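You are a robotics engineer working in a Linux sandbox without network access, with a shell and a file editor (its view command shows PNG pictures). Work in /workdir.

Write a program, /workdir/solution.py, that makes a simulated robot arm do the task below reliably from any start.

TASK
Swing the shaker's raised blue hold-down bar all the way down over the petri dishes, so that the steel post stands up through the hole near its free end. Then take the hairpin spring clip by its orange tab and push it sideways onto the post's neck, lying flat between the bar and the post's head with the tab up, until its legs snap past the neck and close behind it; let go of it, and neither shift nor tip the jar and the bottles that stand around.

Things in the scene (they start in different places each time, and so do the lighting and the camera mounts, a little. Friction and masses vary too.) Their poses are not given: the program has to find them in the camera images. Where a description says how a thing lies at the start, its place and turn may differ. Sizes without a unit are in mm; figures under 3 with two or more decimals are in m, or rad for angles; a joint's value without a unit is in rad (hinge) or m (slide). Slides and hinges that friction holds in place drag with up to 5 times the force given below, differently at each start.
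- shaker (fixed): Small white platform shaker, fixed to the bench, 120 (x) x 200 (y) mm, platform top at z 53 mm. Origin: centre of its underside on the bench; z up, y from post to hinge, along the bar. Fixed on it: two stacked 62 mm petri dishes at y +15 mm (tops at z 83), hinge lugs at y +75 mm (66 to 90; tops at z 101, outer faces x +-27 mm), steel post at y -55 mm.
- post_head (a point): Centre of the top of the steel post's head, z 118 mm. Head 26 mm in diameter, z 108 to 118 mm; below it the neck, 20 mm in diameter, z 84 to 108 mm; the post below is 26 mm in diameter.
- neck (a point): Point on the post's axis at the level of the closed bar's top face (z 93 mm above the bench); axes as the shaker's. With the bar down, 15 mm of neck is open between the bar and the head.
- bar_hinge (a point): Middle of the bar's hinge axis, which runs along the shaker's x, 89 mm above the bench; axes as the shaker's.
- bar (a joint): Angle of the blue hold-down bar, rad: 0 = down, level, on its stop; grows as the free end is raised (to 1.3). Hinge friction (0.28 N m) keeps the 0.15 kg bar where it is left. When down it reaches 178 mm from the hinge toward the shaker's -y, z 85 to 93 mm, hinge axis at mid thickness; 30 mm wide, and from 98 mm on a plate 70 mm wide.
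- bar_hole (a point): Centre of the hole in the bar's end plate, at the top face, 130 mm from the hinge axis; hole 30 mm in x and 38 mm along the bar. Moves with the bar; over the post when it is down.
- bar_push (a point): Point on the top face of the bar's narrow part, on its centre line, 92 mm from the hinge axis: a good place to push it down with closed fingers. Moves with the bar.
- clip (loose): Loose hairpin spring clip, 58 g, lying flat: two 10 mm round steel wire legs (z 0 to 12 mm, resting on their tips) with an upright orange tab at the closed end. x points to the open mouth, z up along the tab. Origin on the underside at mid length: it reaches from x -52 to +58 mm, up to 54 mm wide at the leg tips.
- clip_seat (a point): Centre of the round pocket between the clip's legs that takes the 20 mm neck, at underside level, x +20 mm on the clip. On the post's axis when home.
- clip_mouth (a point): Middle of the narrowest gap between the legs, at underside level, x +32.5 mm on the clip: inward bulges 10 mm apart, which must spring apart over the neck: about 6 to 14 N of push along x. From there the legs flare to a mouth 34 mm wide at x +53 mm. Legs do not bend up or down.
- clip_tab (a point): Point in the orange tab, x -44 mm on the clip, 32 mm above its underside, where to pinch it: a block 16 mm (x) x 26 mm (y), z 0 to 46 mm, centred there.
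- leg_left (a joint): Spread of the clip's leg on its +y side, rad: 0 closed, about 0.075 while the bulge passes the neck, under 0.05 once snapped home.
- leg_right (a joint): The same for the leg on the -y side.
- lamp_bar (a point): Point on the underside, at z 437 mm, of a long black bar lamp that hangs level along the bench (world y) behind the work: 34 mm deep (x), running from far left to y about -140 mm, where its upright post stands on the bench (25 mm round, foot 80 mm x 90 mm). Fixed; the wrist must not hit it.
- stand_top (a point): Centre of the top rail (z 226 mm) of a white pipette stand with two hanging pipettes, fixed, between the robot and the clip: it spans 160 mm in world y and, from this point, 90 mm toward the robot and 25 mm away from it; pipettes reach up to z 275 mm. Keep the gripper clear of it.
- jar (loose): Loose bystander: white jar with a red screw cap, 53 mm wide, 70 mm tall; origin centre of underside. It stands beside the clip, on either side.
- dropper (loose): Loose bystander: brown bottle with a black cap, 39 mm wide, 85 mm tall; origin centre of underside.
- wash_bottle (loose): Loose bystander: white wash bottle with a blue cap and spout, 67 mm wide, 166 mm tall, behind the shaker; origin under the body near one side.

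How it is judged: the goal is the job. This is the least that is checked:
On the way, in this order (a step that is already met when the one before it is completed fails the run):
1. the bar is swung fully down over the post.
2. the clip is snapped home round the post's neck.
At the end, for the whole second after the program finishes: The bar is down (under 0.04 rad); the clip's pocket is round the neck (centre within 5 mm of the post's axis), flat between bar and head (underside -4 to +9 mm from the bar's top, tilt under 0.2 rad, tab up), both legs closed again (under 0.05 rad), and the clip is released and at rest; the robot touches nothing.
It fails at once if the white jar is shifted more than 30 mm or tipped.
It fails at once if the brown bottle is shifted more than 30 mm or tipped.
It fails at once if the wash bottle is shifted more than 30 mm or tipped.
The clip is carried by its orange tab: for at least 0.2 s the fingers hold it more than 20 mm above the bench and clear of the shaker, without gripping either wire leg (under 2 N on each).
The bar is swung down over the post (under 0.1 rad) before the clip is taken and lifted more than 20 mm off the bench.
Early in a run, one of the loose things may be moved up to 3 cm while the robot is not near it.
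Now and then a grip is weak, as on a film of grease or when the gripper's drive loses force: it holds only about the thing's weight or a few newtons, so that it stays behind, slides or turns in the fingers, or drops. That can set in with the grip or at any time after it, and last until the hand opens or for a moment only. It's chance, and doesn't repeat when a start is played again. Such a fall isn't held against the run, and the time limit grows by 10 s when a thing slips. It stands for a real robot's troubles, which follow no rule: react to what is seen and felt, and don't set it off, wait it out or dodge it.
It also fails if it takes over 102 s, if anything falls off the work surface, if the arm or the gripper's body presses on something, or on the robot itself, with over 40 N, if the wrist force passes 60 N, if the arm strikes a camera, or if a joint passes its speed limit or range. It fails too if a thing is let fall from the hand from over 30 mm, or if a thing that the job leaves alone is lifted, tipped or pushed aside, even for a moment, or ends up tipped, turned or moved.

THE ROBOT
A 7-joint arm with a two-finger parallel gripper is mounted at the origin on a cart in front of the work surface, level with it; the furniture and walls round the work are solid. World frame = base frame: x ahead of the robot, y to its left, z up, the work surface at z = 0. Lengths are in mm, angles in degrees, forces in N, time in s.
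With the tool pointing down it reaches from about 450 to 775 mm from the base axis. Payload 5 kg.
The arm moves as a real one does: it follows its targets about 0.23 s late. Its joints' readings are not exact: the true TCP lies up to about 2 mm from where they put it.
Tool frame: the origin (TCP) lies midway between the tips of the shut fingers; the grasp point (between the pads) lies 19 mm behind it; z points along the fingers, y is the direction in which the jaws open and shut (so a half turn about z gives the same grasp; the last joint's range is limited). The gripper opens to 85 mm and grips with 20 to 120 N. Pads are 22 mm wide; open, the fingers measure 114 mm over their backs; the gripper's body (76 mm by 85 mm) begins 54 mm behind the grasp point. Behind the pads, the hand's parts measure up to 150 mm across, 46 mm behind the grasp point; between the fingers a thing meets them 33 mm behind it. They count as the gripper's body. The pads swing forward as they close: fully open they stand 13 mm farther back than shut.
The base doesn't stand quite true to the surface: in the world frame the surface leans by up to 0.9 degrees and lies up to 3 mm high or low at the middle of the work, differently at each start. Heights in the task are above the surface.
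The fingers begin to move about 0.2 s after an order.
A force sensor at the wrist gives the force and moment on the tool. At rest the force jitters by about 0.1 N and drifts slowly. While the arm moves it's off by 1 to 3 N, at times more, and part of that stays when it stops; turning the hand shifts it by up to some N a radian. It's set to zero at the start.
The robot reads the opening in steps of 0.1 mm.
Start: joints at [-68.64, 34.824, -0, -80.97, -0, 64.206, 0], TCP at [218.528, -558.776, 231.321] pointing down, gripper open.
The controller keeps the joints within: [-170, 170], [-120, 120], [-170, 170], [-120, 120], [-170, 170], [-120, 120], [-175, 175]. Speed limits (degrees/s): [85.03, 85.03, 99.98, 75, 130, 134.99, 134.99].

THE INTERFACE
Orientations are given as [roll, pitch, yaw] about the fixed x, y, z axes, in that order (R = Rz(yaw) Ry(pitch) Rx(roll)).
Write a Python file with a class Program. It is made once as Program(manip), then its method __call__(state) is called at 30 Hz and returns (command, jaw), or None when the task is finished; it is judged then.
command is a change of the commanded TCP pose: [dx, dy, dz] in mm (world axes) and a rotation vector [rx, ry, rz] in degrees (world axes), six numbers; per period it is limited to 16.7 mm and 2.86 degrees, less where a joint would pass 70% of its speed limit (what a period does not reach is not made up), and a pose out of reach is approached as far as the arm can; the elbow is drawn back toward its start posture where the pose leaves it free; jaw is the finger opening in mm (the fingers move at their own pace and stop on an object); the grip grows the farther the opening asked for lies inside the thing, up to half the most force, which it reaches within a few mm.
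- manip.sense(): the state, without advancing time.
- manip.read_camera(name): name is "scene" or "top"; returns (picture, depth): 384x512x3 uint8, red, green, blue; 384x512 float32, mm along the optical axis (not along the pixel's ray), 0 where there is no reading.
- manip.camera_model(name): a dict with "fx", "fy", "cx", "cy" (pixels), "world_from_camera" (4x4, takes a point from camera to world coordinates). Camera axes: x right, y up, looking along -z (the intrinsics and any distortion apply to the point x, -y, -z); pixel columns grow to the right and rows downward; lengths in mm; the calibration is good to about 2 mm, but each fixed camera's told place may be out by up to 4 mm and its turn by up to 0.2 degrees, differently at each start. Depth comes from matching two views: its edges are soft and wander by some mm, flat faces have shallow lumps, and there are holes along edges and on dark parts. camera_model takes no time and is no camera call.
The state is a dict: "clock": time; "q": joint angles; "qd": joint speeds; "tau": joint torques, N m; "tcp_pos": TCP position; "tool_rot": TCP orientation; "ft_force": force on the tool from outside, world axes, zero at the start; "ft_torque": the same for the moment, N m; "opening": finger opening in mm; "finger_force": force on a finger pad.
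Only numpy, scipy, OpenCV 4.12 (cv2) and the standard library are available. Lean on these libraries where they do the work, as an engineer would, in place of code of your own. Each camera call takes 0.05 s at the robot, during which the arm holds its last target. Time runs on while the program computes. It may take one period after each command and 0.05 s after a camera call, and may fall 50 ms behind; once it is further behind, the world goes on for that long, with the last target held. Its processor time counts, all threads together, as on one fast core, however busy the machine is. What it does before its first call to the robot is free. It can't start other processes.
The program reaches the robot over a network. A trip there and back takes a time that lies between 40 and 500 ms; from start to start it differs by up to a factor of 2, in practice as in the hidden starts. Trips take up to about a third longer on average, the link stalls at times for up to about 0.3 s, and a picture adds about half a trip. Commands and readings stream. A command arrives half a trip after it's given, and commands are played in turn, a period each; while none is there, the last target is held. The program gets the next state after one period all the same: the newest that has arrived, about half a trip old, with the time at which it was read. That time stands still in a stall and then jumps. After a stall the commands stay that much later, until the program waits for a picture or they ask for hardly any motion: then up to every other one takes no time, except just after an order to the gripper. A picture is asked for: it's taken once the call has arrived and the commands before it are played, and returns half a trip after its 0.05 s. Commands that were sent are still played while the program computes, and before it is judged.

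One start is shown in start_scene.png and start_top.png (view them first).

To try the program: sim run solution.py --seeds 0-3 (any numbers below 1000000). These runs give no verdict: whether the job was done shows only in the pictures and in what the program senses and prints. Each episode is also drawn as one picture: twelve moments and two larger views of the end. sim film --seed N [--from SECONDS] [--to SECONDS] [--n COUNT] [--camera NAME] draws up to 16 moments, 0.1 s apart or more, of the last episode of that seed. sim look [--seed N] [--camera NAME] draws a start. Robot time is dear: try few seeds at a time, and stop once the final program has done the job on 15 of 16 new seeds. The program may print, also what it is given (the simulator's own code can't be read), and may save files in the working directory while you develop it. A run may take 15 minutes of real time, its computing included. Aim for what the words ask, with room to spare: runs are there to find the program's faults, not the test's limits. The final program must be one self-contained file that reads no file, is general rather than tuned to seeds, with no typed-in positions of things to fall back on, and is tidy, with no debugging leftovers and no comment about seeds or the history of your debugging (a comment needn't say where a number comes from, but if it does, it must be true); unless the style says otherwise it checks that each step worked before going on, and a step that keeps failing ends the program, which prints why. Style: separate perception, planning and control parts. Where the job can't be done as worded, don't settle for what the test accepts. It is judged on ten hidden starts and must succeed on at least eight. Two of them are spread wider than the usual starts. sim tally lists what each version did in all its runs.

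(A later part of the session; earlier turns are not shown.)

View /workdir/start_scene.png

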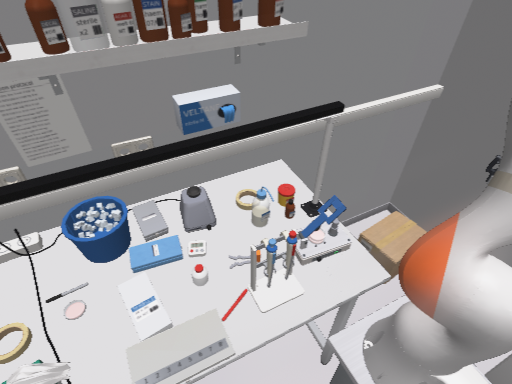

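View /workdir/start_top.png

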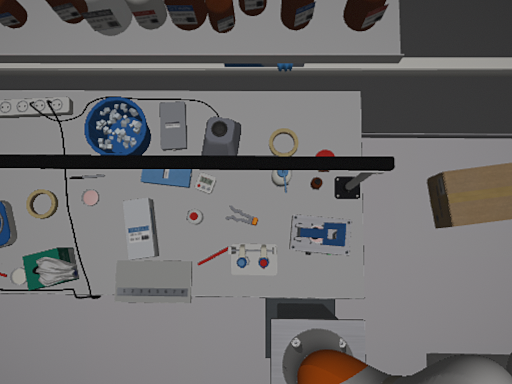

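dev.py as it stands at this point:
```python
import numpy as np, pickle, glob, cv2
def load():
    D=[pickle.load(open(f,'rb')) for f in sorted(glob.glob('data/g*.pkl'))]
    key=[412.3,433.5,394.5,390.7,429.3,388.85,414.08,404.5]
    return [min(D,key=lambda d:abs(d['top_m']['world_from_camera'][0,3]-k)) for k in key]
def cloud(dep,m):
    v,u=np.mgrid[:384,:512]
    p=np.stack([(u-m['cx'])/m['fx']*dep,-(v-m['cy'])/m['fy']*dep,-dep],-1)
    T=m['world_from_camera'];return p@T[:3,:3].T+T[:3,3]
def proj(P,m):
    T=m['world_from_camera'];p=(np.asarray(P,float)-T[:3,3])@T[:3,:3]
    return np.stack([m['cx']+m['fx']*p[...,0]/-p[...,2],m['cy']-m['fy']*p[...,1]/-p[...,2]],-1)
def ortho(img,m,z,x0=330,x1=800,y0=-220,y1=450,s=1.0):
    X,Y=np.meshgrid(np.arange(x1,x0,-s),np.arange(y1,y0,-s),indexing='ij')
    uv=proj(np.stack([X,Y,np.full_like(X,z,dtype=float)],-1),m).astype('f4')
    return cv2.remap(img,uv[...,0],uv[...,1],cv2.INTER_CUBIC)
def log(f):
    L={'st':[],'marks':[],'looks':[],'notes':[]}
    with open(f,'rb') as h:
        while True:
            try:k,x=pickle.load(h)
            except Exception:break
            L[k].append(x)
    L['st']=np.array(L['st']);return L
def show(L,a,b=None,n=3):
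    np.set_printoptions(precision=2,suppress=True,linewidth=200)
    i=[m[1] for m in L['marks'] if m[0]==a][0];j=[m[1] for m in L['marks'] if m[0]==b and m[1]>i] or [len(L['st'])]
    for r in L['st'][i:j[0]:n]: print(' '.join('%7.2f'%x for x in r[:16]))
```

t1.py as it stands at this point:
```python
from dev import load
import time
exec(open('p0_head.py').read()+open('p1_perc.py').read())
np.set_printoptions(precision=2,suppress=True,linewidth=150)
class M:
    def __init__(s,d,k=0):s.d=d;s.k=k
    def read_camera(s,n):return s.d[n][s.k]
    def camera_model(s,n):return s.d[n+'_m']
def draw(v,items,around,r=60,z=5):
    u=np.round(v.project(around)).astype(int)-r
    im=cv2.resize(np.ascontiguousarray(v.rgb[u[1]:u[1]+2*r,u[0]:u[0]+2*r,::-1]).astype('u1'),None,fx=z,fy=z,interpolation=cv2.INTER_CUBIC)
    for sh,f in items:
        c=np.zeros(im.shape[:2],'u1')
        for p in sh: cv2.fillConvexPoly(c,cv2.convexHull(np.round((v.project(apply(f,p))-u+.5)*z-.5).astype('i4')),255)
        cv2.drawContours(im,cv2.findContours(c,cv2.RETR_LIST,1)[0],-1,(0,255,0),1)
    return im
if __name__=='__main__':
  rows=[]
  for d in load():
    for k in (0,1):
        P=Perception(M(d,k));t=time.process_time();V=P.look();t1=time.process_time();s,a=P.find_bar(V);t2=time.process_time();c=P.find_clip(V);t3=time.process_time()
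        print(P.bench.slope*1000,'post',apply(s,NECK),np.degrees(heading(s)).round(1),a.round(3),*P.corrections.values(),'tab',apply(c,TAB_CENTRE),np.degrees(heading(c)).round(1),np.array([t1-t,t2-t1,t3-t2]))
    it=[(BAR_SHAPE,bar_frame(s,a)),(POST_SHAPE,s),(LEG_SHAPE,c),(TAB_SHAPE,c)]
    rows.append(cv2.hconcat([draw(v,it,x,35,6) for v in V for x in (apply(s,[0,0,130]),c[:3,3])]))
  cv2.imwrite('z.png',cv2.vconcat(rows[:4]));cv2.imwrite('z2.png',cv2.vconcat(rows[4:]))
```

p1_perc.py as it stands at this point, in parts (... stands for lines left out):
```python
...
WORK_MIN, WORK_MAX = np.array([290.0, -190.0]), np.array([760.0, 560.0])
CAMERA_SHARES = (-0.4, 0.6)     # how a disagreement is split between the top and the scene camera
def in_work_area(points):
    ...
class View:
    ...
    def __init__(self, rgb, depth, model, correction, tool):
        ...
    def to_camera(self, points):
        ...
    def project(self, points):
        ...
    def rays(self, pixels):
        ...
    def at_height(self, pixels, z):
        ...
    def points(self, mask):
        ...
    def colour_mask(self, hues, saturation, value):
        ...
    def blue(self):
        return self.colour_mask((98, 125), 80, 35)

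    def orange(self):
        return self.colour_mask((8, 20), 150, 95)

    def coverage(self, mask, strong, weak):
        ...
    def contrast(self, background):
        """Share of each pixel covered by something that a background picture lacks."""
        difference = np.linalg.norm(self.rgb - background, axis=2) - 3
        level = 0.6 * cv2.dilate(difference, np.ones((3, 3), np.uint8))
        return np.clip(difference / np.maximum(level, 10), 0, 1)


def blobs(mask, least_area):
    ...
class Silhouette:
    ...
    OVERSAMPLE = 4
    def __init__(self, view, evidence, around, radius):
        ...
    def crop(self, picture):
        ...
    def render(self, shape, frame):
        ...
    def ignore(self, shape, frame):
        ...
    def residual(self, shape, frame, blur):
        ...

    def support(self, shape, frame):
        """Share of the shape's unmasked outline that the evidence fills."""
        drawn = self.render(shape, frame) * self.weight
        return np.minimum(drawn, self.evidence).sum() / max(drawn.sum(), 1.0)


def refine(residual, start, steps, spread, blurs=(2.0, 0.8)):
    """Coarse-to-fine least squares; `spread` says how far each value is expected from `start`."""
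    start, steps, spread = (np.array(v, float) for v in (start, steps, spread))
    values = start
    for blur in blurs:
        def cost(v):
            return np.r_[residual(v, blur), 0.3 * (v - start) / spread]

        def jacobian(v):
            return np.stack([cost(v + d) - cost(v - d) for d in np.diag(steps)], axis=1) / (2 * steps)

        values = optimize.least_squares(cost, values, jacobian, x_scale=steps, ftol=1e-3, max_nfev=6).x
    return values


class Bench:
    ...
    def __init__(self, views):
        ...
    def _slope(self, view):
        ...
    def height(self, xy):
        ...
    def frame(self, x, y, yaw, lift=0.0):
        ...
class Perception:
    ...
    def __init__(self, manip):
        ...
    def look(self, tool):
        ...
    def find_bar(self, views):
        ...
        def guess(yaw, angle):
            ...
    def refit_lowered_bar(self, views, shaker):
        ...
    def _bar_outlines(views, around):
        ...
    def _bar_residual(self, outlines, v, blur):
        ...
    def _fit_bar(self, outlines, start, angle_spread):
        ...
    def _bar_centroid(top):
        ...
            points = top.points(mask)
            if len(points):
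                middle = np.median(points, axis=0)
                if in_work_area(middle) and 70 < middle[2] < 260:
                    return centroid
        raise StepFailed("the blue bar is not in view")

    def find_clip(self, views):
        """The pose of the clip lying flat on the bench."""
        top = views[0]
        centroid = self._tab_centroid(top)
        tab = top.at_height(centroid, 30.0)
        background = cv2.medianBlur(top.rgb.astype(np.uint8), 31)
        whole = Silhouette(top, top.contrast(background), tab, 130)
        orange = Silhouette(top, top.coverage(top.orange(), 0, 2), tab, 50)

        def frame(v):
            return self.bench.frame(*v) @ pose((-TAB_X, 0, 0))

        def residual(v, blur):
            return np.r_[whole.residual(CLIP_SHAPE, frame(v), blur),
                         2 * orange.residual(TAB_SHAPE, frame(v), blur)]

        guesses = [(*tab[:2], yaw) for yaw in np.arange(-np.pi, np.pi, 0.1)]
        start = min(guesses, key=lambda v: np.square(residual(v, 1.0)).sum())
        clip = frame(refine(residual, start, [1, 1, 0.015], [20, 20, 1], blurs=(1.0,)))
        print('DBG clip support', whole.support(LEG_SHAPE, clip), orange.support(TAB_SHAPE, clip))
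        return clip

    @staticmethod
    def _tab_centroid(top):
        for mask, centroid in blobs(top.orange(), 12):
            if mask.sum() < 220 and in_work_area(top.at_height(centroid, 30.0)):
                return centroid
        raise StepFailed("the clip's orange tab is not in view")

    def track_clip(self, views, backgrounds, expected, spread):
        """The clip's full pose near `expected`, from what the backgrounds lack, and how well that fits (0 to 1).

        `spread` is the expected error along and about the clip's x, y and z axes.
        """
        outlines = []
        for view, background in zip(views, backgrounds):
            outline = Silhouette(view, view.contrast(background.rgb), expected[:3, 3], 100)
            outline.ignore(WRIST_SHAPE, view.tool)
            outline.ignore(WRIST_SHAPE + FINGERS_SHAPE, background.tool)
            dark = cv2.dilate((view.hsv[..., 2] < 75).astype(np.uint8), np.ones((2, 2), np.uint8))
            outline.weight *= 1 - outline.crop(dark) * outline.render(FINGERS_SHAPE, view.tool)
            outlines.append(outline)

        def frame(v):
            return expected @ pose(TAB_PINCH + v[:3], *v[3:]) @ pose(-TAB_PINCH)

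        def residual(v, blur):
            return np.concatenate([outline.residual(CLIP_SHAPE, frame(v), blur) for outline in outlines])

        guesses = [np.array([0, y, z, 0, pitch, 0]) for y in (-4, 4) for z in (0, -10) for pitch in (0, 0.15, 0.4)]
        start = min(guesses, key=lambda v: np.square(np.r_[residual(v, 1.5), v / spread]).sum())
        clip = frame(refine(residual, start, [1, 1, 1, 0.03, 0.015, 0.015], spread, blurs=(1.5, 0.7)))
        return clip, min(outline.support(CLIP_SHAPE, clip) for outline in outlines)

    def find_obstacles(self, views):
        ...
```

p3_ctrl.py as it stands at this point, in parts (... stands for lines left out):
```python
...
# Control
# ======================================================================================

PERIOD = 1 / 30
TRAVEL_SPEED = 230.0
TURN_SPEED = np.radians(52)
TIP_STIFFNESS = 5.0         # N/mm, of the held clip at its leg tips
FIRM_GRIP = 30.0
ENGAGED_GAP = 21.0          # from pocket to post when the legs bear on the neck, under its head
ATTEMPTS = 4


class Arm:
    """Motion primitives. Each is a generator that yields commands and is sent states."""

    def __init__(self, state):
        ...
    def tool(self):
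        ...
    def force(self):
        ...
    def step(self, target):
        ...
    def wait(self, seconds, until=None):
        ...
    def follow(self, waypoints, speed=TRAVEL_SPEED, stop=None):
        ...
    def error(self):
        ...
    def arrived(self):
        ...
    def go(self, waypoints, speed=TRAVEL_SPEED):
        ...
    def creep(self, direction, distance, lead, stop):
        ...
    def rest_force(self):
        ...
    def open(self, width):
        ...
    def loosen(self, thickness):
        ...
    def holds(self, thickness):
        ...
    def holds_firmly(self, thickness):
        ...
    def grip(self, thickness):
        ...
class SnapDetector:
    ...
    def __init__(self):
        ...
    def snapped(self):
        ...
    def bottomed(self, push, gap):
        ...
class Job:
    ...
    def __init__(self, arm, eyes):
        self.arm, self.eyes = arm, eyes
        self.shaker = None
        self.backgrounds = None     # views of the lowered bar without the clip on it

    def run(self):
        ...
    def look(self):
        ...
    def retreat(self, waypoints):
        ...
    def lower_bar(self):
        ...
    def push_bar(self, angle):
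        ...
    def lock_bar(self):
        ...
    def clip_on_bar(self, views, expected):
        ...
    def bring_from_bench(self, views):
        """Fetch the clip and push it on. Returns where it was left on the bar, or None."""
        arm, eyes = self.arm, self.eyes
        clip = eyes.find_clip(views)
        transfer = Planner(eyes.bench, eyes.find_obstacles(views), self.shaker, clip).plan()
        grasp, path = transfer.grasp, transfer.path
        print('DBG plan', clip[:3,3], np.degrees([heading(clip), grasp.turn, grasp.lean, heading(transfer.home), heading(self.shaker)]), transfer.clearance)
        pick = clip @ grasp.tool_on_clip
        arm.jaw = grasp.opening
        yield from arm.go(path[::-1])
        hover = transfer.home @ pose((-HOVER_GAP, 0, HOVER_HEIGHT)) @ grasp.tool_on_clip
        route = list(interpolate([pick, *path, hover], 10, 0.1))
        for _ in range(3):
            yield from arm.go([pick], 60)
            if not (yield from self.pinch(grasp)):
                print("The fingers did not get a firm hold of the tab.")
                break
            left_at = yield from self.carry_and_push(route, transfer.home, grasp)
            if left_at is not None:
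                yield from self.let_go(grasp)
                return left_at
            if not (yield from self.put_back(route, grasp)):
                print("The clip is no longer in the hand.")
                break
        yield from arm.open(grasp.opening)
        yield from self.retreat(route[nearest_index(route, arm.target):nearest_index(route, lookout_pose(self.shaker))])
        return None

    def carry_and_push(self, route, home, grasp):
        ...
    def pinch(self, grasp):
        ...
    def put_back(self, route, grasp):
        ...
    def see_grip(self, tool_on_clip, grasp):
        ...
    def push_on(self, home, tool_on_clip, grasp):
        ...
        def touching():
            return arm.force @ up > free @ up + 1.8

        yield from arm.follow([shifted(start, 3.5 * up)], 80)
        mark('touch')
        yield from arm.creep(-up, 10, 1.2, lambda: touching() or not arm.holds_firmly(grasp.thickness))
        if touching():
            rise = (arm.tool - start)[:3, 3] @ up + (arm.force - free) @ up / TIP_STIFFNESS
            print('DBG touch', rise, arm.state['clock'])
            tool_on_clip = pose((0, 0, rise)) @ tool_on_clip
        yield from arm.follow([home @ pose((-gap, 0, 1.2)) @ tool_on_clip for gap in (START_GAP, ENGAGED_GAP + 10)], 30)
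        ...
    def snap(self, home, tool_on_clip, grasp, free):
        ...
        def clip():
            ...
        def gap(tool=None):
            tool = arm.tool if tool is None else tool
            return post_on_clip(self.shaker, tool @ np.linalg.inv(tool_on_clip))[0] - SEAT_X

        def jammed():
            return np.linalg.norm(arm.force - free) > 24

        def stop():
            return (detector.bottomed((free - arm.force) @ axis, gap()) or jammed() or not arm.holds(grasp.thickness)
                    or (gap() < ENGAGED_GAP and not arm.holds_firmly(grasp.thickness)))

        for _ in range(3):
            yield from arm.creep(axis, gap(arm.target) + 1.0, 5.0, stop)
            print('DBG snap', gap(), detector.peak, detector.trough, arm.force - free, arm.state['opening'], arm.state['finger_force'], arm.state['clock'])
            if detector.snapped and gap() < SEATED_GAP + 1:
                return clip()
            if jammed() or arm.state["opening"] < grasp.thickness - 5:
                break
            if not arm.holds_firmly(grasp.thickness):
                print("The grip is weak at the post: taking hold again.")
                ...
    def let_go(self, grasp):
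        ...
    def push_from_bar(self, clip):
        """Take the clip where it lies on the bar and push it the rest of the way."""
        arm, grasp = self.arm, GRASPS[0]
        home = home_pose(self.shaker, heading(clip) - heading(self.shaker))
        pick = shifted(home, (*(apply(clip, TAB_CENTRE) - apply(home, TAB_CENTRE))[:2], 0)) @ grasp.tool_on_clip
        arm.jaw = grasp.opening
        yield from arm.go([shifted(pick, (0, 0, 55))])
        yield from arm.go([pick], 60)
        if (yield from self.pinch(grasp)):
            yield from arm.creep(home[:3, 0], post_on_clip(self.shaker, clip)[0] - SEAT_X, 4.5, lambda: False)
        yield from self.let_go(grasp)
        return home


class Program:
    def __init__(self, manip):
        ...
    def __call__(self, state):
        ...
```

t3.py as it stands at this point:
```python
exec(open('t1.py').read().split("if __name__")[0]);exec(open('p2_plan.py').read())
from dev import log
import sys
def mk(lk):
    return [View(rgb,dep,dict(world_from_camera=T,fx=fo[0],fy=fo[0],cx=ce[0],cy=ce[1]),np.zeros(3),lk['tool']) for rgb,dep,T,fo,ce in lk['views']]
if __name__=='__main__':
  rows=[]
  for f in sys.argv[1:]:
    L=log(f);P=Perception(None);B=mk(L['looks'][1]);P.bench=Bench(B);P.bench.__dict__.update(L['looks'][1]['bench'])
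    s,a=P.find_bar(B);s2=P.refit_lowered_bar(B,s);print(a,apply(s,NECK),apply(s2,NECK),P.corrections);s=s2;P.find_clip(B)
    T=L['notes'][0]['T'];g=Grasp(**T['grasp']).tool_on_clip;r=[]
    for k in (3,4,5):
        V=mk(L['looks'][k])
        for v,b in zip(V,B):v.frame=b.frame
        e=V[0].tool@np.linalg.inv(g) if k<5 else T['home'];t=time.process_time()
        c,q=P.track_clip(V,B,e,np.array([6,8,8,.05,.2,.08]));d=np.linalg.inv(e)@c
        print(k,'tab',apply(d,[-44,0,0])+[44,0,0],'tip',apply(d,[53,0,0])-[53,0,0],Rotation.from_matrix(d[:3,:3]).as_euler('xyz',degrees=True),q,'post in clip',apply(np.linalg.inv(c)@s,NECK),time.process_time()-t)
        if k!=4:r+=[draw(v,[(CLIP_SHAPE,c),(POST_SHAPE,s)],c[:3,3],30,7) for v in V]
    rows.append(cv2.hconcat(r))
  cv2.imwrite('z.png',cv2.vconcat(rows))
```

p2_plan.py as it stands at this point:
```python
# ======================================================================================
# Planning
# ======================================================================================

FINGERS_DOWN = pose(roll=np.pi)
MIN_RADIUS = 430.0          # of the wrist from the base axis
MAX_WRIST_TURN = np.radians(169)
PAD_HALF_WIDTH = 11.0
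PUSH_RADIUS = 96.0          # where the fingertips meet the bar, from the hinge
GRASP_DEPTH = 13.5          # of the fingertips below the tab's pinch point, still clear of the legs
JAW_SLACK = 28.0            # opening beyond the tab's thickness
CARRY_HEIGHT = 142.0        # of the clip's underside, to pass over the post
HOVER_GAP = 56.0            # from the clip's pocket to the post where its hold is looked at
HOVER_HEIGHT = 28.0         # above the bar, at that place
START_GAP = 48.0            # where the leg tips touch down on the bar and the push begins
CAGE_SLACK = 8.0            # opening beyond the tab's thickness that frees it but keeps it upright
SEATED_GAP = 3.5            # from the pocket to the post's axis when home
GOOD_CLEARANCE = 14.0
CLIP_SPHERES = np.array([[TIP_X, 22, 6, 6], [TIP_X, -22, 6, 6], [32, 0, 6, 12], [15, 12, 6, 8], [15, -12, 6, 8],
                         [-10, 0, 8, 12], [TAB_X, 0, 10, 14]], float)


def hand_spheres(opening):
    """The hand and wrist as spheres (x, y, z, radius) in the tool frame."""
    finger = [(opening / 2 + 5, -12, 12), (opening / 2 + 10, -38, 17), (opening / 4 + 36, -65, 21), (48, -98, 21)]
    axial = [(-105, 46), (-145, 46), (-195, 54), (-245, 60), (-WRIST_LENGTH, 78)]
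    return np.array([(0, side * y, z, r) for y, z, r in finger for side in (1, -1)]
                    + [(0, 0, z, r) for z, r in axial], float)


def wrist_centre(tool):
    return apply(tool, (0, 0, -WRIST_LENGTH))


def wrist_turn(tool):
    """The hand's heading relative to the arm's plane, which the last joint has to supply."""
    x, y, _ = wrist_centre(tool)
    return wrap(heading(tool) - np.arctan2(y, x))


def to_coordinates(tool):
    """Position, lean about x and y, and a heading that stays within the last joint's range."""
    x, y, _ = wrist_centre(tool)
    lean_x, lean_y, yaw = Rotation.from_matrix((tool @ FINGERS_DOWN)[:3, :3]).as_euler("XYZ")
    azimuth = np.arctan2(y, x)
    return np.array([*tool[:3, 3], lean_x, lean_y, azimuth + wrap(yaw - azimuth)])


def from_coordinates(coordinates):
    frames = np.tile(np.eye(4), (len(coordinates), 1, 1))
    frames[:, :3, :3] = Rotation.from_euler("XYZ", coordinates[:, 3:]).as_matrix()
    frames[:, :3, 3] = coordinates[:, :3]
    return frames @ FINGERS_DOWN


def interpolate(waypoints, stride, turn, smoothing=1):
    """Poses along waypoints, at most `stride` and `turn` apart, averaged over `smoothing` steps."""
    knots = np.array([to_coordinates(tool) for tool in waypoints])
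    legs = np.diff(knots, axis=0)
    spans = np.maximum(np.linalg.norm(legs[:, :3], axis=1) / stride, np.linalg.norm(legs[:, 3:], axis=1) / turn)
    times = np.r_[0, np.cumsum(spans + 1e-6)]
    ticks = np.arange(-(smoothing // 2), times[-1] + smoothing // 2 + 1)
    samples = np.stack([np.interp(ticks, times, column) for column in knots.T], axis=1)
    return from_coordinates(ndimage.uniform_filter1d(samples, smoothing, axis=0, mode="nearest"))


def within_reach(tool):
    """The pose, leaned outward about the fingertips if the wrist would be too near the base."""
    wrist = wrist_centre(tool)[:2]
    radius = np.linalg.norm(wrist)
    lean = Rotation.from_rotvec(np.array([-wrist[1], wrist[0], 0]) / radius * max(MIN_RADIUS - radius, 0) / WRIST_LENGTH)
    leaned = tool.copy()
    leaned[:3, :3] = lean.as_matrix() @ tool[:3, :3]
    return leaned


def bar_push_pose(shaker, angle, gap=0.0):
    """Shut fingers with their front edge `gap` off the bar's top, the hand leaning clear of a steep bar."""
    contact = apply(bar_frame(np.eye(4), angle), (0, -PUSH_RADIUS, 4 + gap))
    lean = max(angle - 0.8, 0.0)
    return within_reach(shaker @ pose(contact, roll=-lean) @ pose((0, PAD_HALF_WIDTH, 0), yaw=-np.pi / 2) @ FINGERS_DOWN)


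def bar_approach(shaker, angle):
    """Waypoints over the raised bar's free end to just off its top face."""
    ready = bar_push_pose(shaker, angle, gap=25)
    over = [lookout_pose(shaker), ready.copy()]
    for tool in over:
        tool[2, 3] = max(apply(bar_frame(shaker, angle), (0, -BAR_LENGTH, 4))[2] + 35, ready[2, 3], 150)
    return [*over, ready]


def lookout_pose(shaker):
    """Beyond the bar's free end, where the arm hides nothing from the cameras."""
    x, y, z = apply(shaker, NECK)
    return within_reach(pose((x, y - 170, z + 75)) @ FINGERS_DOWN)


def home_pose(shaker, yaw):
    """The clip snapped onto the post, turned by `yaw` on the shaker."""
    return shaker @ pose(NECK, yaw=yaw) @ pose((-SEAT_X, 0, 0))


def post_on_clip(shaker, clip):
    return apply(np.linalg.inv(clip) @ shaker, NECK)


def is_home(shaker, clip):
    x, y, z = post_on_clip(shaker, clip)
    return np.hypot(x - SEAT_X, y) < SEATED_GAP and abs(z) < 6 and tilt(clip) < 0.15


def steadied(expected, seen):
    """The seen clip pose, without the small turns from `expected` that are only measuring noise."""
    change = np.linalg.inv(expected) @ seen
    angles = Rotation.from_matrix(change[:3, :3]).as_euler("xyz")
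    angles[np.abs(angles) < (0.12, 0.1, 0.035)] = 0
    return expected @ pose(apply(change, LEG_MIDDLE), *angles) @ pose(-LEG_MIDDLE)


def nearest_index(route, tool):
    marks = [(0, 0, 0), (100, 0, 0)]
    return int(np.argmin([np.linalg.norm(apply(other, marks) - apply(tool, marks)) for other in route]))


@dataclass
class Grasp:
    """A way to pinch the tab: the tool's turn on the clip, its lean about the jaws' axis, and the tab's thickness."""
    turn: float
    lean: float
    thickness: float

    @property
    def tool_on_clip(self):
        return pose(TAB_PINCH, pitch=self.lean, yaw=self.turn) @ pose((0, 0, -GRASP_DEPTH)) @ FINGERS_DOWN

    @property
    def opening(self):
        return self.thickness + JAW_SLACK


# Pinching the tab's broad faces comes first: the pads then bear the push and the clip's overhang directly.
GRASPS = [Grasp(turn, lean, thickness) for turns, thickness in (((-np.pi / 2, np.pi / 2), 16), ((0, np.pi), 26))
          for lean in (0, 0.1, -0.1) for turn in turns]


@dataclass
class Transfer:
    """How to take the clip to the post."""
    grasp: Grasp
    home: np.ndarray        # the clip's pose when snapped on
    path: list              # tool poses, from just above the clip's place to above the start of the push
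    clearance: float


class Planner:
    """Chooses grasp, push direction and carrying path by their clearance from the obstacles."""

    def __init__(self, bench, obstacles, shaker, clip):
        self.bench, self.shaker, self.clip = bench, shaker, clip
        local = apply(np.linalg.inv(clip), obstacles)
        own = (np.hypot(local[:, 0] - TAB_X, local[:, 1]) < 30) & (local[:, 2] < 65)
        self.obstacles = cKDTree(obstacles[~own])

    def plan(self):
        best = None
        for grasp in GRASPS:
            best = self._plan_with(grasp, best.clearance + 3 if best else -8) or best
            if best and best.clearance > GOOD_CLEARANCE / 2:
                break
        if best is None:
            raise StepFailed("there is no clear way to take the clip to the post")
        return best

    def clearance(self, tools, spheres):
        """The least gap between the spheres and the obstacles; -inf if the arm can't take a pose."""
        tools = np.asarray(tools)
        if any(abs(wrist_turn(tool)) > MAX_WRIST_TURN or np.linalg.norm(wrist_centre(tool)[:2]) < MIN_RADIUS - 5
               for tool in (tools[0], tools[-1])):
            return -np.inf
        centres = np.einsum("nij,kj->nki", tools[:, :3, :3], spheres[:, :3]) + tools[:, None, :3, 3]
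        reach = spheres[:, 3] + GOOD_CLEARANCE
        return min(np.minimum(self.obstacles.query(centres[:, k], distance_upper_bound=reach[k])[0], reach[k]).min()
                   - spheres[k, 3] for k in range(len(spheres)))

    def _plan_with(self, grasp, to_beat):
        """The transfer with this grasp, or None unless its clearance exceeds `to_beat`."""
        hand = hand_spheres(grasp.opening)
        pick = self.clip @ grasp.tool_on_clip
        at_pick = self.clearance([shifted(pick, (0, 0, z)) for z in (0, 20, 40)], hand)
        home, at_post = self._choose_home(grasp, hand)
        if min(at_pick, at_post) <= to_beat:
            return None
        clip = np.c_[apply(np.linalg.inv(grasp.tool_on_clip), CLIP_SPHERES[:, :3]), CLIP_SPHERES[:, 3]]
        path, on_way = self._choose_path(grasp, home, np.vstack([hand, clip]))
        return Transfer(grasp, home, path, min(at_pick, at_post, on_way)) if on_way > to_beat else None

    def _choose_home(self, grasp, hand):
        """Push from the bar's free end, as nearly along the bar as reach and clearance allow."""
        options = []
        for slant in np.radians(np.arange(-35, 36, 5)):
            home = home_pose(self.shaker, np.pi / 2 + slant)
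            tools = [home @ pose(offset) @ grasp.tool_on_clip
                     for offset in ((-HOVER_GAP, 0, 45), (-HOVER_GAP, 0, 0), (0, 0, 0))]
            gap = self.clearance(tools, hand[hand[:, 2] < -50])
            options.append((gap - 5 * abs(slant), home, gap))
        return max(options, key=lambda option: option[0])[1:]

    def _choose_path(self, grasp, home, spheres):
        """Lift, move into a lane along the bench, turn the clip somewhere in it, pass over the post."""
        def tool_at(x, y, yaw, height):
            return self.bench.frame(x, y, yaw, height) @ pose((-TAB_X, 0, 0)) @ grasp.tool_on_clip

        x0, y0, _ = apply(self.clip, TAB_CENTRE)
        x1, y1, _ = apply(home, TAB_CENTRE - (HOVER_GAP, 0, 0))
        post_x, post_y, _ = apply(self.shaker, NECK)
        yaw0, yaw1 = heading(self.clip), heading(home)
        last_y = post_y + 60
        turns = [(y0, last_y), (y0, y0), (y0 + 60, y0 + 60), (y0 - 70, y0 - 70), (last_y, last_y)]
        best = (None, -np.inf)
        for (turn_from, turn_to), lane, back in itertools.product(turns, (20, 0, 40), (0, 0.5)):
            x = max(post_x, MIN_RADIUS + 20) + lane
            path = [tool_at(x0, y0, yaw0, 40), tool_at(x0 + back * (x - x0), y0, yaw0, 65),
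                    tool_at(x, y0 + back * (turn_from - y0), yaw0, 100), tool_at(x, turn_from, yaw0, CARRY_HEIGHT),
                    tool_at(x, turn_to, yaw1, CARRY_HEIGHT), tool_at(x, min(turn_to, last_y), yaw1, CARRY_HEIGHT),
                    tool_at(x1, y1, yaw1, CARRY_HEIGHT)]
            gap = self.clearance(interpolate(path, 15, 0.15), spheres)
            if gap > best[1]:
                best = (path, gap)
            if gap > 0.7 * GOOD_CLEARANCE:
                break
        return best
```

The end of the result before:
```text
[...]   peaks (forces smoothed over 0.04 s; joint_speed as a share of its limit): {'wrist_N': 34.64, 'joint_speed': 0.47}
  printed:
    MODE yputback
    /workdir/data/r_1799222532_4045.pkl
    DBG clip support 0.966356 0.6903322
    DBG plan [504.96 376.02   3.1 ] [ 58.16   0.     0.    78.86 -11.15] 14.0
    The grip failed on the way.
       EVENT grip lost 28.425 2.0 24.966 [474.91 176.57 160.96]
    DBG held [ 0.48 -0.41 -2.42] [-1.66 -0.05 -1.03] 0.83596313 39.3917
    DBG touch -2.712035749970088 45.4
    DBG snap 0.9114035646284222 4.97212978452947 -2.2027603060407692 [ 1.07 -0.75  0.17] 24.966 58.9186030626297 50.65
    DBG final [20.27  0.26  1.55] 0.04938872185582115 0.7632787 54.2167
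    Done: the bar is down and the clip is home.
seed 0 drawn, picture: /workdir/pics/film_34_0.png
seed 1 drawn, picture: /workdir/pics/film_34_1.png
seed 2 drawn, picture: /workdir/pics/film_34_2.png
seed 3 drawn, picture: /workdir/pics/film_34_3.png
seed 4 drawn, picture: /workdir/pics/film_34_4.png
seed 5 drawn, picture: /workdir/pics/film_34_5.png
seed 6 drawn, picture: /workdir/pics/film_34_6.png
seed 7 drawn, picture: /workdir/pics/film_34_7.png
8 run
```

```bash
cd /workdir; python3 -c "
from dev import *
for f,a,b in (('r_1799222484_3889',36.9,40),('r_1799222363_3907',33.4,47),('r_1799222483_4293',33.3,40),('r_1799222363_3945',50,57)):
  L=log('data/%s.pkl'%f);S=L['st'];print(f)
  for r in S[(S[:,0]>a)&(S[:,0]<b)][::4 if b-a<4 else 9]: print(' '.join('%7.2f'%x for x in r[[0,1,2,3,7,8,9,13,14,15]]))"
```

View /workdir/pics/film_34_5.png

```text
r_1799222484_3889
  36.92  449.37  285.32   19.02   -0.36   -2.42   -0.42   15.05   58.40    0.00
  37.06  449.22  285.23   22.93   -0.29   -2.30   -1.86   15.05   58.40    0.00
  37.18  449.32  285.20   34.78   -0.70   -2.97   -1.71   15.05   58.41    0.00
  37.19  449.35  285.20   35.91   -0.69   -2.82   -1.04   15.05   58.41    0.00
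  37.42  453.88  285.42   76.34   -0.81   -2.91    0.05   15.05   58.41    0.00
  37.58  459.04  285.41  102.71    0.02   -2.72    1.08   15.05   58.41    0.00
  37.73  461.13  285.10  115.28   -0.60   -2.04   -1.61   15.85   10.97    0.00
  37.82  463.05  284.32  126.92   -0.54   -2.13   -0.20   15.85    8.00    0.00
  37.97  465.04  279.56  145.47    0.38   -1.99    1.21   15.85    7.90    0.00
  38.07  465.60  273.31  153.05    0.19   -1.84   -0.11   15.85    7.91    0.00
  38.25  466.05  258.19  158.54   -0.22   -3.33    0.61   15.85    7.91    0.00
  38.39  466.16  248.43  159.68    0.24   -4.09   -0.92   15.85    7.90    0.00
  38.52  466.08  246.30  160.06   -0.07   -4.16   -0.49   15.85    7.90    0.00
  38.64  466.10  249.64  160.23    0.36   -4.17    0.17   17.44    0.00    0.00
  38.79  466.08  259.39  160.26   -0.72   -2.93    0.42   17.56    0.00    0.00
  38.87  466.07  265.34  159.41   -0.79   -2.75    0.32   17.56    0.00    0.00
  39.02  465.79  276.49  150.11    0.06   -2.48    1.22   17.56    0.00    0.00
  39.19  462.51  282.72  125.74   -0.25   -2.66    1.45   17.56    0.00    0.00
  39.33  457.42  284.55   99.78   -0.87   -2.66    0.40   17.56    0.00    0.00
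  39.43  453.64  285.13   78.79   -1.07   -3.46    0.64    5.47    0.00    0.00
  39.59  450.77  285.29   56.53    0.15   -2.13   -0.39    0.00    0.00    0.00
  39.71  449.86  285.28   48.51   -0.31   -2.34    0.08    0.00    0.00    0.00
  39.86  449.50  285.26   44.51   -0.40   -2.41    0.11    0.00    0.00    0.00
  39.99  449.37  285.31   43.34   -0.41   -2.73    0.47    0.00    0.00    0.00
r_1799222363_3907
  33.42  466.22  -21.28  155.53   -0.46   -0.37   -1.52   15.05   58.41    0.00
  33.73  454.14  -86.69  155.23    0.27    0.61   -0.97   15.73   15.54    0.00
  34.02  440.36 -151.86  152.76   -0.79   -1.72    0.26   15.73   15.07    0.00
  34.33  432.47 -184.44  138.46   -0.60   -0.63   -1.46   15.73   15.07    0.00
  34.61  431.29 -188.92  134.22   -0.70    0.02   -1.11   15.73   15.07    0.00
  36.27  431.15 -189.46  133.68   -0.56    0.10   -0.90   15.73   15.07    0.00
  36.57  431.15 -189.47  133.68   -0.72    0.09   -0.81   15.73   15.07    0.00
  36.91  431.16 -189.01  132.74   -0.96   -0.12   -0.32   15.73    2.00    0.00
  37.23  431.05 -182.91  120.42   -1.03    0.25   -1.06   15.73    2.00    0.00
  37.52  430.88 -178.40  111.26   -0.41    0.15   -0.76   15.73    2.00    0.00
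  37.82  431.00 -174.80  108.50   -0.90   -0.14   -0.79   15.73    2.00    0.00
  38.09  431.30 -167.63  107.92   -0.58   -0.15   -0.86   15.73    2.00    0.00
  38.43  431.53 -161.61  107.86   -0.93   -0.02   -1.02   15.73    2.00    0.00
  38.72  431.55 -160.87  107.86   -0.78   -0.14   -0.88   15.73    2.00    0.00
  39.02  431.64 -159.20  107.87   -0.81   -0.40   -0.61   15.73    2.00    0.00
  39.33  431.75 -156.48  107.88   -0.41   -0.06   -0.70   15.73    2.00    0.00
  39.62  431.82 -154.76  107.90   -0.93   -2.14   -0.52   15.73    2.00    0.00
  39.92  431.94 -152.36  107.92   -1.21   -4.30   -0.56   15.73    2.00    0.00
  40.23  432.02 -150.75  107.93   -1.12   -4.94   -0.91   15.73    2.00    0.00
  40.52  432.09 -148.54  107.93   -1.09   -3.99   -0.85   15.73    2.00    0.00
  40.82  432.14 -146.77  107.92   -1.16   -2.20   -0.61   15.73    2.00    0.00
  41.10  432.07 -148.06  107.91   -1.06   -1.27   -0.71   15.73    2.00    0.00
  41.38  432.00 -150.41  107.92   -0.68   -3.00   -0.93   15.73   14.71   24.00
  41.71  431.97 -150.85  107.91   -0.90   -2.24   -1.09   15.73   14.74   24.00
  42.01  431.97 -150.86  107.91   -0.89   -0.91   -0.55   22.69    0.58    0.00
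  42.32  431.96 -150.80  107.90   -0.73   -0.78   -0.79   24.05    0.44    0.00
  42.62  431.96 -150.80  107.90   -0.78   -0.80   -0.82   24.05    0.43    0.00
  42.92  432.02 -151.00  107.94   -0.74   -3.88   -0.79   14.93   61.14    0.00
  43.23  432.02 -151.00  107.94   -0.64   -3.88   -0.62   14.93   61.14    0.00
  43.50  432.05 -150.50  107.94   -0.72   -5.13   -0.89   14.93   61.10    0.00
  43.80  432.15 -147.68  107.93   -1.03   -3.41   -1.43   14.93   61.08    0.00
  44.12  432.21 -145.90  107.93   -0.64   -2.43   -0.83   14.93   61.12    0.00
  44.42  432.29 -143.53  107.94   -0.43   -1.47   -0.72   14.93   61.08    0.00
  44.69  432.36 -141.52  107.93   -0.42    0.33   -0.89   14.93   61.07    0.00
  45.01  432.44 -139.29  107.93   -0.50    0.91   -0.74   14.93   61.06    0.00
  45.31  432.51 -137.21  107.93   -0.08    1.74   -0.92   14.93   61.03    0.00
  45.62  432.59 -135.14  107.93   -0.14    2.36   -1.04   14.93   61.04    0.00
  45.90  432.68 -133.07  107.95   -0.19    1.59   -0.75   14.93   61.10    0.00
  46.22  432.84 -131.05  107.98    0.41    0.39   -0.92   14.93   61.10    0.00
  46.52  432.92 -129.49  108.00   -0.09   -3.50   -0.96   14.93   60.98   44.00
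  46.81  432.92 -129.12  108.00   -0.09   -4.12   -0.78   14.93   60.95   44.00
r_1799222483_4293
  33.31  526.31  233.78   21.95    1.83    3.48    4.57   15.05   59.09    0.00
  33.61  526.12  233.67   22.37    1.55    3.37   -1.69   15.05   58.57    0.00
  33.84  526.11  233.65   38.88    3.09    4.13   -2.13   15.85   12.01    0.00
  34.22  514.18  233.93   91.97    1.87    3.11    0.30   15.85   12.00    0.00
  34.52  517.75  233.86   88.06    2.11    2.66    1.07   15.85   12.00    0.00
  34.81  525.01  233.77   55.92    1.92    4.02   -2.36   15.85   12.00    0.00
  35.10  525.99  233.68   46.84    2.23    3.36   -0.54   15.85   12.00    0.00
  35.40  526.11  233.68   45.86    1.98    3.24   -0.56   15.85   12.00   15.80
  35.66  526.12  233.68   45.78    1.96    3.33   -0.50   15.85   12.00   15.80
  36.02  526.12  233.68   45.77    1.94    3.22   -0.49   15.85    9.54   15.80
  36.32  526.13  233.68   45.73    1.89    3.40   -0.47   15.85    9.54   15.80
  36.60  526.15  233.69   42.89    1.93    3.41   -0.30   15.85    9.54   15.80
  36.89  526.14  233.69   35.30    2.19    3.43   -0.89   15.85    9.54   15.80
  37.19  526.12  233.68   26.89    2.37    3.41   -1.18   15.85    9.54   15.80
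  37.51  526.11  233.67   23.20    2.11    3.33   -0.70   15.85    9.54   44.00
  37.82  526.12  233.68   22.81    2.21    3.43   -0.84   15.85    9.54   44.00
  38.10  526.12  233.68   22.78    2.11    3.49   -0.72   15.85    9.54   44.00
  38.41  526.15  233.69   22.79    2.15    3.23   -0.18   44.00    0.00   44.00
  38.69  526.15  233.69   22.79    2.11    3.29   -0.26   44.00    0.00   44.00
  39.02  526.15  233.69   22.61    2.18    3.27   -0.30   44.00    0.00   44.00
  39.31  526.14  233.69   21.96    2.15    3.40   -0.11   44.00    0.00    0.00
  39.59  526.15  233.69   21.81    2.14    3.35   -0.08   44.00    0.00    0.00
  39.91  526.15  233.69   21.79    2.14    3.44   -0.08   18.24    0.00    0.00
r_1799222363_3945
  50.01  470.15  299.06  130.97   -0.03   -0.04    0.33   14.93   58.41    0.00
  50.33  470.38  263.56  157.88   -0.05   -1.11    0.53   15.85    9.23    0.00
  50.63  470.50  215.50  159.95   -0.16   -1.11   -0.67   15.85    8.53    0.00
  50.92  470.51  168.86  159.61    0.17   -1.14   -0.59   15.85    8.53    0.00
  51.25  470.09  156.89  159.49   -0.69   -0.78   -1.25   15.85    8.53    0.00
  51.54  470.36  194.47  159.92   -0.45   -0.49   -0.94   15.85    8.53    0.00
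  51.84  470.52  242.95  160.52    0.31    0.41   -1.23   15.85    8.53    0.00
  52.12  470.45  284.89  153.14    1.01   -0.03    0.70   15.85    8.53    0.00
  52.44  469.29  300.67  100.85   -0.81   -0.48   -1.82   15.85    8.53    0.00
  52.75  467.96  302.01   53.33   -1.28   -0.70   -1.96   15.85    8.53    0.00
  53.06  467.71  302.10   44.17   -0.44   -0.68   -0.92   15.85    8.53    0.00
  53.35  467.70  302.12   43.36   -0.59   -0.50   -0.63   15.85    8.53   15.80
  53.66  467.70  302.12   43.28   -0.61   -0.38   -0.88   15.85    8.53   15.80
  53.96  467.70  302.12   43.27   -0.60   -0.37   -0.70   15.85    9.98   15.80
  54.24  467.70  302.12   43.27   -0.55   -0.47   -0.79   15.85    9.34   15.80
  54.56  467.72  302.14   42.07   -0.69   -0.60   -0.47   15.85    9.34   15.80
  54.86  467.72  302.13   35.41   -0.62   -0.48   -0.33   15.85    9.34   15.80
  55.13  467.71  302.13   27.44   -0.61   -0.75   -0.55   15.85    9.34   15.80
  55.45  467.68  302.11   21.34   -0.46   -0.48   -0.90   15.85    9.34   15.80
  55.76  467.69  302.12   20.37   -0.50   -0.55   -0.56   15.85    9.34   44.00
  56.03  467.70  302.12   20.29   -0.51   -0.63   -0.45   15.85    9.34   44.00
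  56.35  467.72  302.13   20.29   -0.37   -0.57   -0.05   39.10    0.00   44.00
  56.60  467.72  302.14   20.29   -0.42   -0.64    0.02   44.00    0.00   44.00
  56.94  467.72  302.14   20.27   -0.34   -0.54    0.03   44.00    0.00   44.00
```

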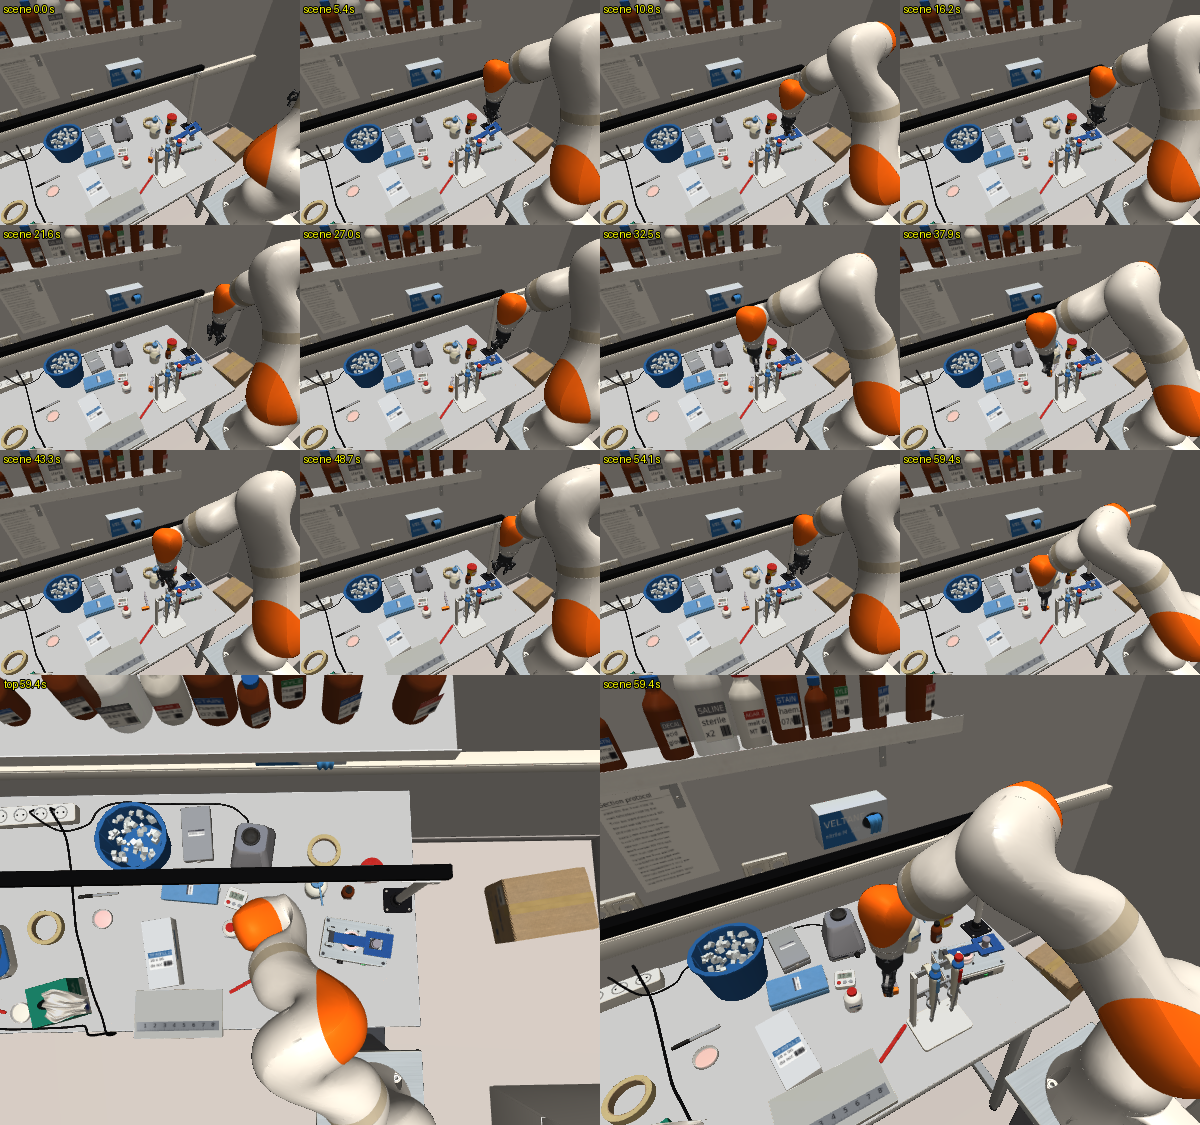

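```bash
cd /workdir; python3 - <<'E'
s=open('p1_perc.py').read()
a=s.index("    def find_clip(");b=s.index("    def track_clip")
s=s[:a]+'''    def find_clip(self, views):
        """The pose of the clip lying flat on the bench, and how well that fits (0 to 1)."""
        top = views[0]
        tabs = [top.at_height(centroid, 30.0) for mask, centroid in blobs(top.orange(), 12) if mask.sum() < 220]
        contrast = top.contrast(cv2.medianBlur(top.rgb.astype(np.uint8), 31))
        orange = top.coverage(top.orange(), 0, 2)
        fits = [self._fit_flat_clip(Silhouette(top, contrast, tab, 130), Silhouette(top, orange, tab, 50), tab)
                for tab in tabs if in_work_area(tab)]
        if not fits:
            raise StepFailed("the clip's orange tab is not in view")
        return max(fits, key=lambda fit: fit[1])

    def _fit_flat_clip(self, whole, orange, tab):
        def frame(v):
            return self.bench.frame(*v) @ pose((-TAB_X, 0, 0))

        def residual(v, blur):
            return np.r_[whole.residual(CLIP_SHAPE, frame(v), blur), 2 * orange.residual(TAB_SHAPE, frame(v), blur)]

        guesses = [(*tab[:2], yaw) for yaw in np.arange(-np.pi, np.pi, 0.1)]
        start = min(guesses, key=lambda v: np.square(residual(v, 1.0)).sum())
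        clip = frame(refine(residual, start, [1, 1, 0.015], [20, 20, 1], blurs=(1.0,)))
        return clip, whole.support(LEG_SHAPE, clip) * orange.overlap(TAB_SHAPE, clip)

'''+s[b:]
s=s.replace('''

def refine''','''
    def overlap(self, shape, frame):
        """Intersection over union of the shape's outline and the evidence."""
        drawn = self.render(shape, frame)
        return np.minimum(drawn, self.evidence).sum() / np.maximum(drawn, self.evidence).sum()


def refine''',1).replace("1.0)\n\n\n    def overlap","1.0)\n\n    def overlap")
s=s.replace("axis=2) - 3\n","axis=2) - 2.5\n").replace("np.maximum(level, 10), 0, 1)","np.maximum(level, 7), 0, 1)")
s=s.replace("self.colour_mask((8, 20), 150, 95)","self.colour_mask((8, 22), 130, 80)").replace("self.colour_mask((98, 125), 80, 35)","self.colour_mask((98, 125), 70, 30)")
open('p1_perc.py','w').write(s)

s=open('p3_ctrl.py').read()
s=s.replace("        clip = eyes.find_clip(views)\n","""        clip, fit = eyes.find_clip(views)
        print('DBG fit', fit)
        self.best_fit = max(self.best_fit, fit)
        if fit < max(0.25, 0.75 * self.best_fit):
            raise StepFailed("the clip is not lying flat on the bench, so its tab can't be taken from above")
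""")
s=s.replace("without the clip on it\n","without the clip on it\n        self.best_fit = 0.0         # of the clip lying flat, in this light\n")
s=s.replace('''        def stop():
            return (detector.bottomed((free - arm.force) @ axis, gap()) or jammed() or not arm.holds(grasp.thickness)
                    or (gap() < ENGAGED_GAP and not arm.holds_firmly(grasp.thickness)))
''','''        def giving_way():
            return arm.state["finger_force"] < PUSHING_GRIP or arm.state["opening"] > grasp.thickness + 1.5

        def stop():
            return (detector.bottomed((free - arm.force) @ axis, gap()) or jammed() or not arm.holds(grasp.thickness)
                    or (giving_way() and gap() < ENGAGED_GAP))
''')
s=s.replace('''            if not arm.holds_firmly(grasp.thickness):
                print("The grip is weak at the post: taking hold again.")''','''            if giving_way():
                print("The grip is too weak for the push: taking hold again.")''')
s=s.replace("FIRM_GRIP = 30.0\n","FIRM_GRIP = 30.0            # pad force below which a grip counts as failing\nPUSHING_GRIP = 6.0          # least pad force that bears the push\n")
s=s.replace('''            tool_on_clip = pose((0, 0, rise)) @ tool_on_clip
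''','''        else:
            rise = -1.2     # a weak grip lets the clip find its own height on the bar
        tool_on_clip = pose((0, 0, rise)) @ tool_on_clip
''')
s=s.replace('''            yield from arm.creep(home[:3, 0], post_on_clip(self.shaker, clip)[0] - SEAT_X, 4.5, lambda: False)
''','''            gap = post_on_clip(self.shaker, clip)[0] - SEAT_X
            free = yield from arm.rest_force()
            yield from arm.creep(np.sign(gap) * home[:3, 0], abs(gap), 3.0,
                                 lambda: np.linalg.norm(arm.force - free) > JAM_FORCE)
''').replace("free) > 24","free) > JAM_FORCE").replace("ATTEMPTS = 4","JAM_FORCE = 24.0\nATTEMPTS = 4")
open('p3_ctrl.py','w').write(s)
s=open('p2_plan.py').read().replace("HOVER_HEIGHT = 28.0","HOVER_HEIGHT = 31.0");open('p2_plan.py','w').write(s)
E
cat > t6.py <<'E'
exec(open('t3.py').read().split("if __name__=='__main__':\n  rows=[]\n  for f")[0])
import glob
seen=set()
for f in sorted(glob.glob('data/r_*'))[::-1]:
    if f[-8:] in seen: continue
    seen.add(f[-8:]);L=log(f)
    if len(L['looks'])<3: continue
    P=Perception(None);B=mk(L['looks'][1]);P.bench=Bench(B);P.bench.__dict__.update(L['looks'][1]['bench'])
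    s,a=P.find_bar(B);s=P.refit_lowered_bar(B,s);t=time.process_time();c,q=P.find_clip(B);t=time.process_time()-t;top=B[0]
    u,v=np.round(top.project(apply(c,[-44,0,46]))).astype(int);u2,v2=np.round(top.project(apply(s,[0,30,93]))).astype(int)
    out=[f[-8:],round(q,2),round(t,2),top.hsv[v,u],top.hsv[v2,u2],[m.sum() for m,ce in blobs(top.orange(),12) if in_work_area(top.at_height(ce,30))]]
    V=mk(L['looks'][-1])
    for v,b in zip(V,B):v.frame=b.frame
    cc,q=P.track_clip(V,B,home_pose(s,np.pi/2),(8, 5, 3, 0.05, 0.1, 0.15));out+=[post_on_clip(s,cc),round(q,2)]
    if f[-8:]=='3889.pkl': out+=['side',P.find_clip(V)[1]]
    print(*out)
E
OMP_NUM_THREADS=1 python3 t6.py
```

```text
4045.pkl 0.68 0.19 [ 18 216 171] [107 178 102] [np.int64(35)] [20.4   0.39  1.91] 0.77
3889.pkl 0.71 0.22 [ 17 204 166] [109 183 106] [np.int64(31)] [23.32  3.37 34.77] 0.0 side 0.26150304
4293.pkl 0.65 0.19 [ 16 211 168] [107 177 101] [np.int64(32)] [20.07  0.27  1.4 ] 0.79
4141.pkl 0.63 0.18 [ 15 182 160] [111 119  90] [np.int64(29)] [23.58  3.42 36.47] 0.0
3945.pkl 0.57 0.17 [ 14 219 193] [109 173 100] [np.int64(32)] [19.8   0.19  0.48] 0.76
3907.pkl 0.62 0.16 [ 13 211 202] [108 180 129] [np.int64(30)] [20.08  0.58  1.51] 0.78
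4335.pkl 0.65 0.21 [ 14 231 181] [108 176 116] [np.int64(37)] [19.47  0.41  0.46] 0.78
4123.pkl 0.55 0.24 [ 13 221 193] [108 173 118] [np.int64(31)] [19.91  0.58  1.65] 0.76
3790.pkl 0.59 0.24 [ 14 233 174] [108 174 116] [np.int64(34)] [19.72  0.48  0.92] 0.77
4281.pkl 0.64 0.24 [ 14 188 172] [110 137 104] [np.int64(30)] [20.16  0.52  1.33] 0.75
3803.pkl 0.62 0.18 [ 16 206 172] [107 177  88] [np.int64(30)] [19.92  0.19  0.71] 0.72
3827.pkl 0.48 0.2 [ 13 236 164] [108 175 112] [np.int64(32)] [19.74  0.33  0.79] 0.78
4184.pkl 0.66 0.23 [ 11 188 187] [109 153 130] [np.int64(30)] [19.65  0.18  1.01] 0.78
3999.pkl 0.61 0.18 [ 17 203 167] [108 178  99] [np.int64(31)] [19.76  0.77  1.15] 0.78
```

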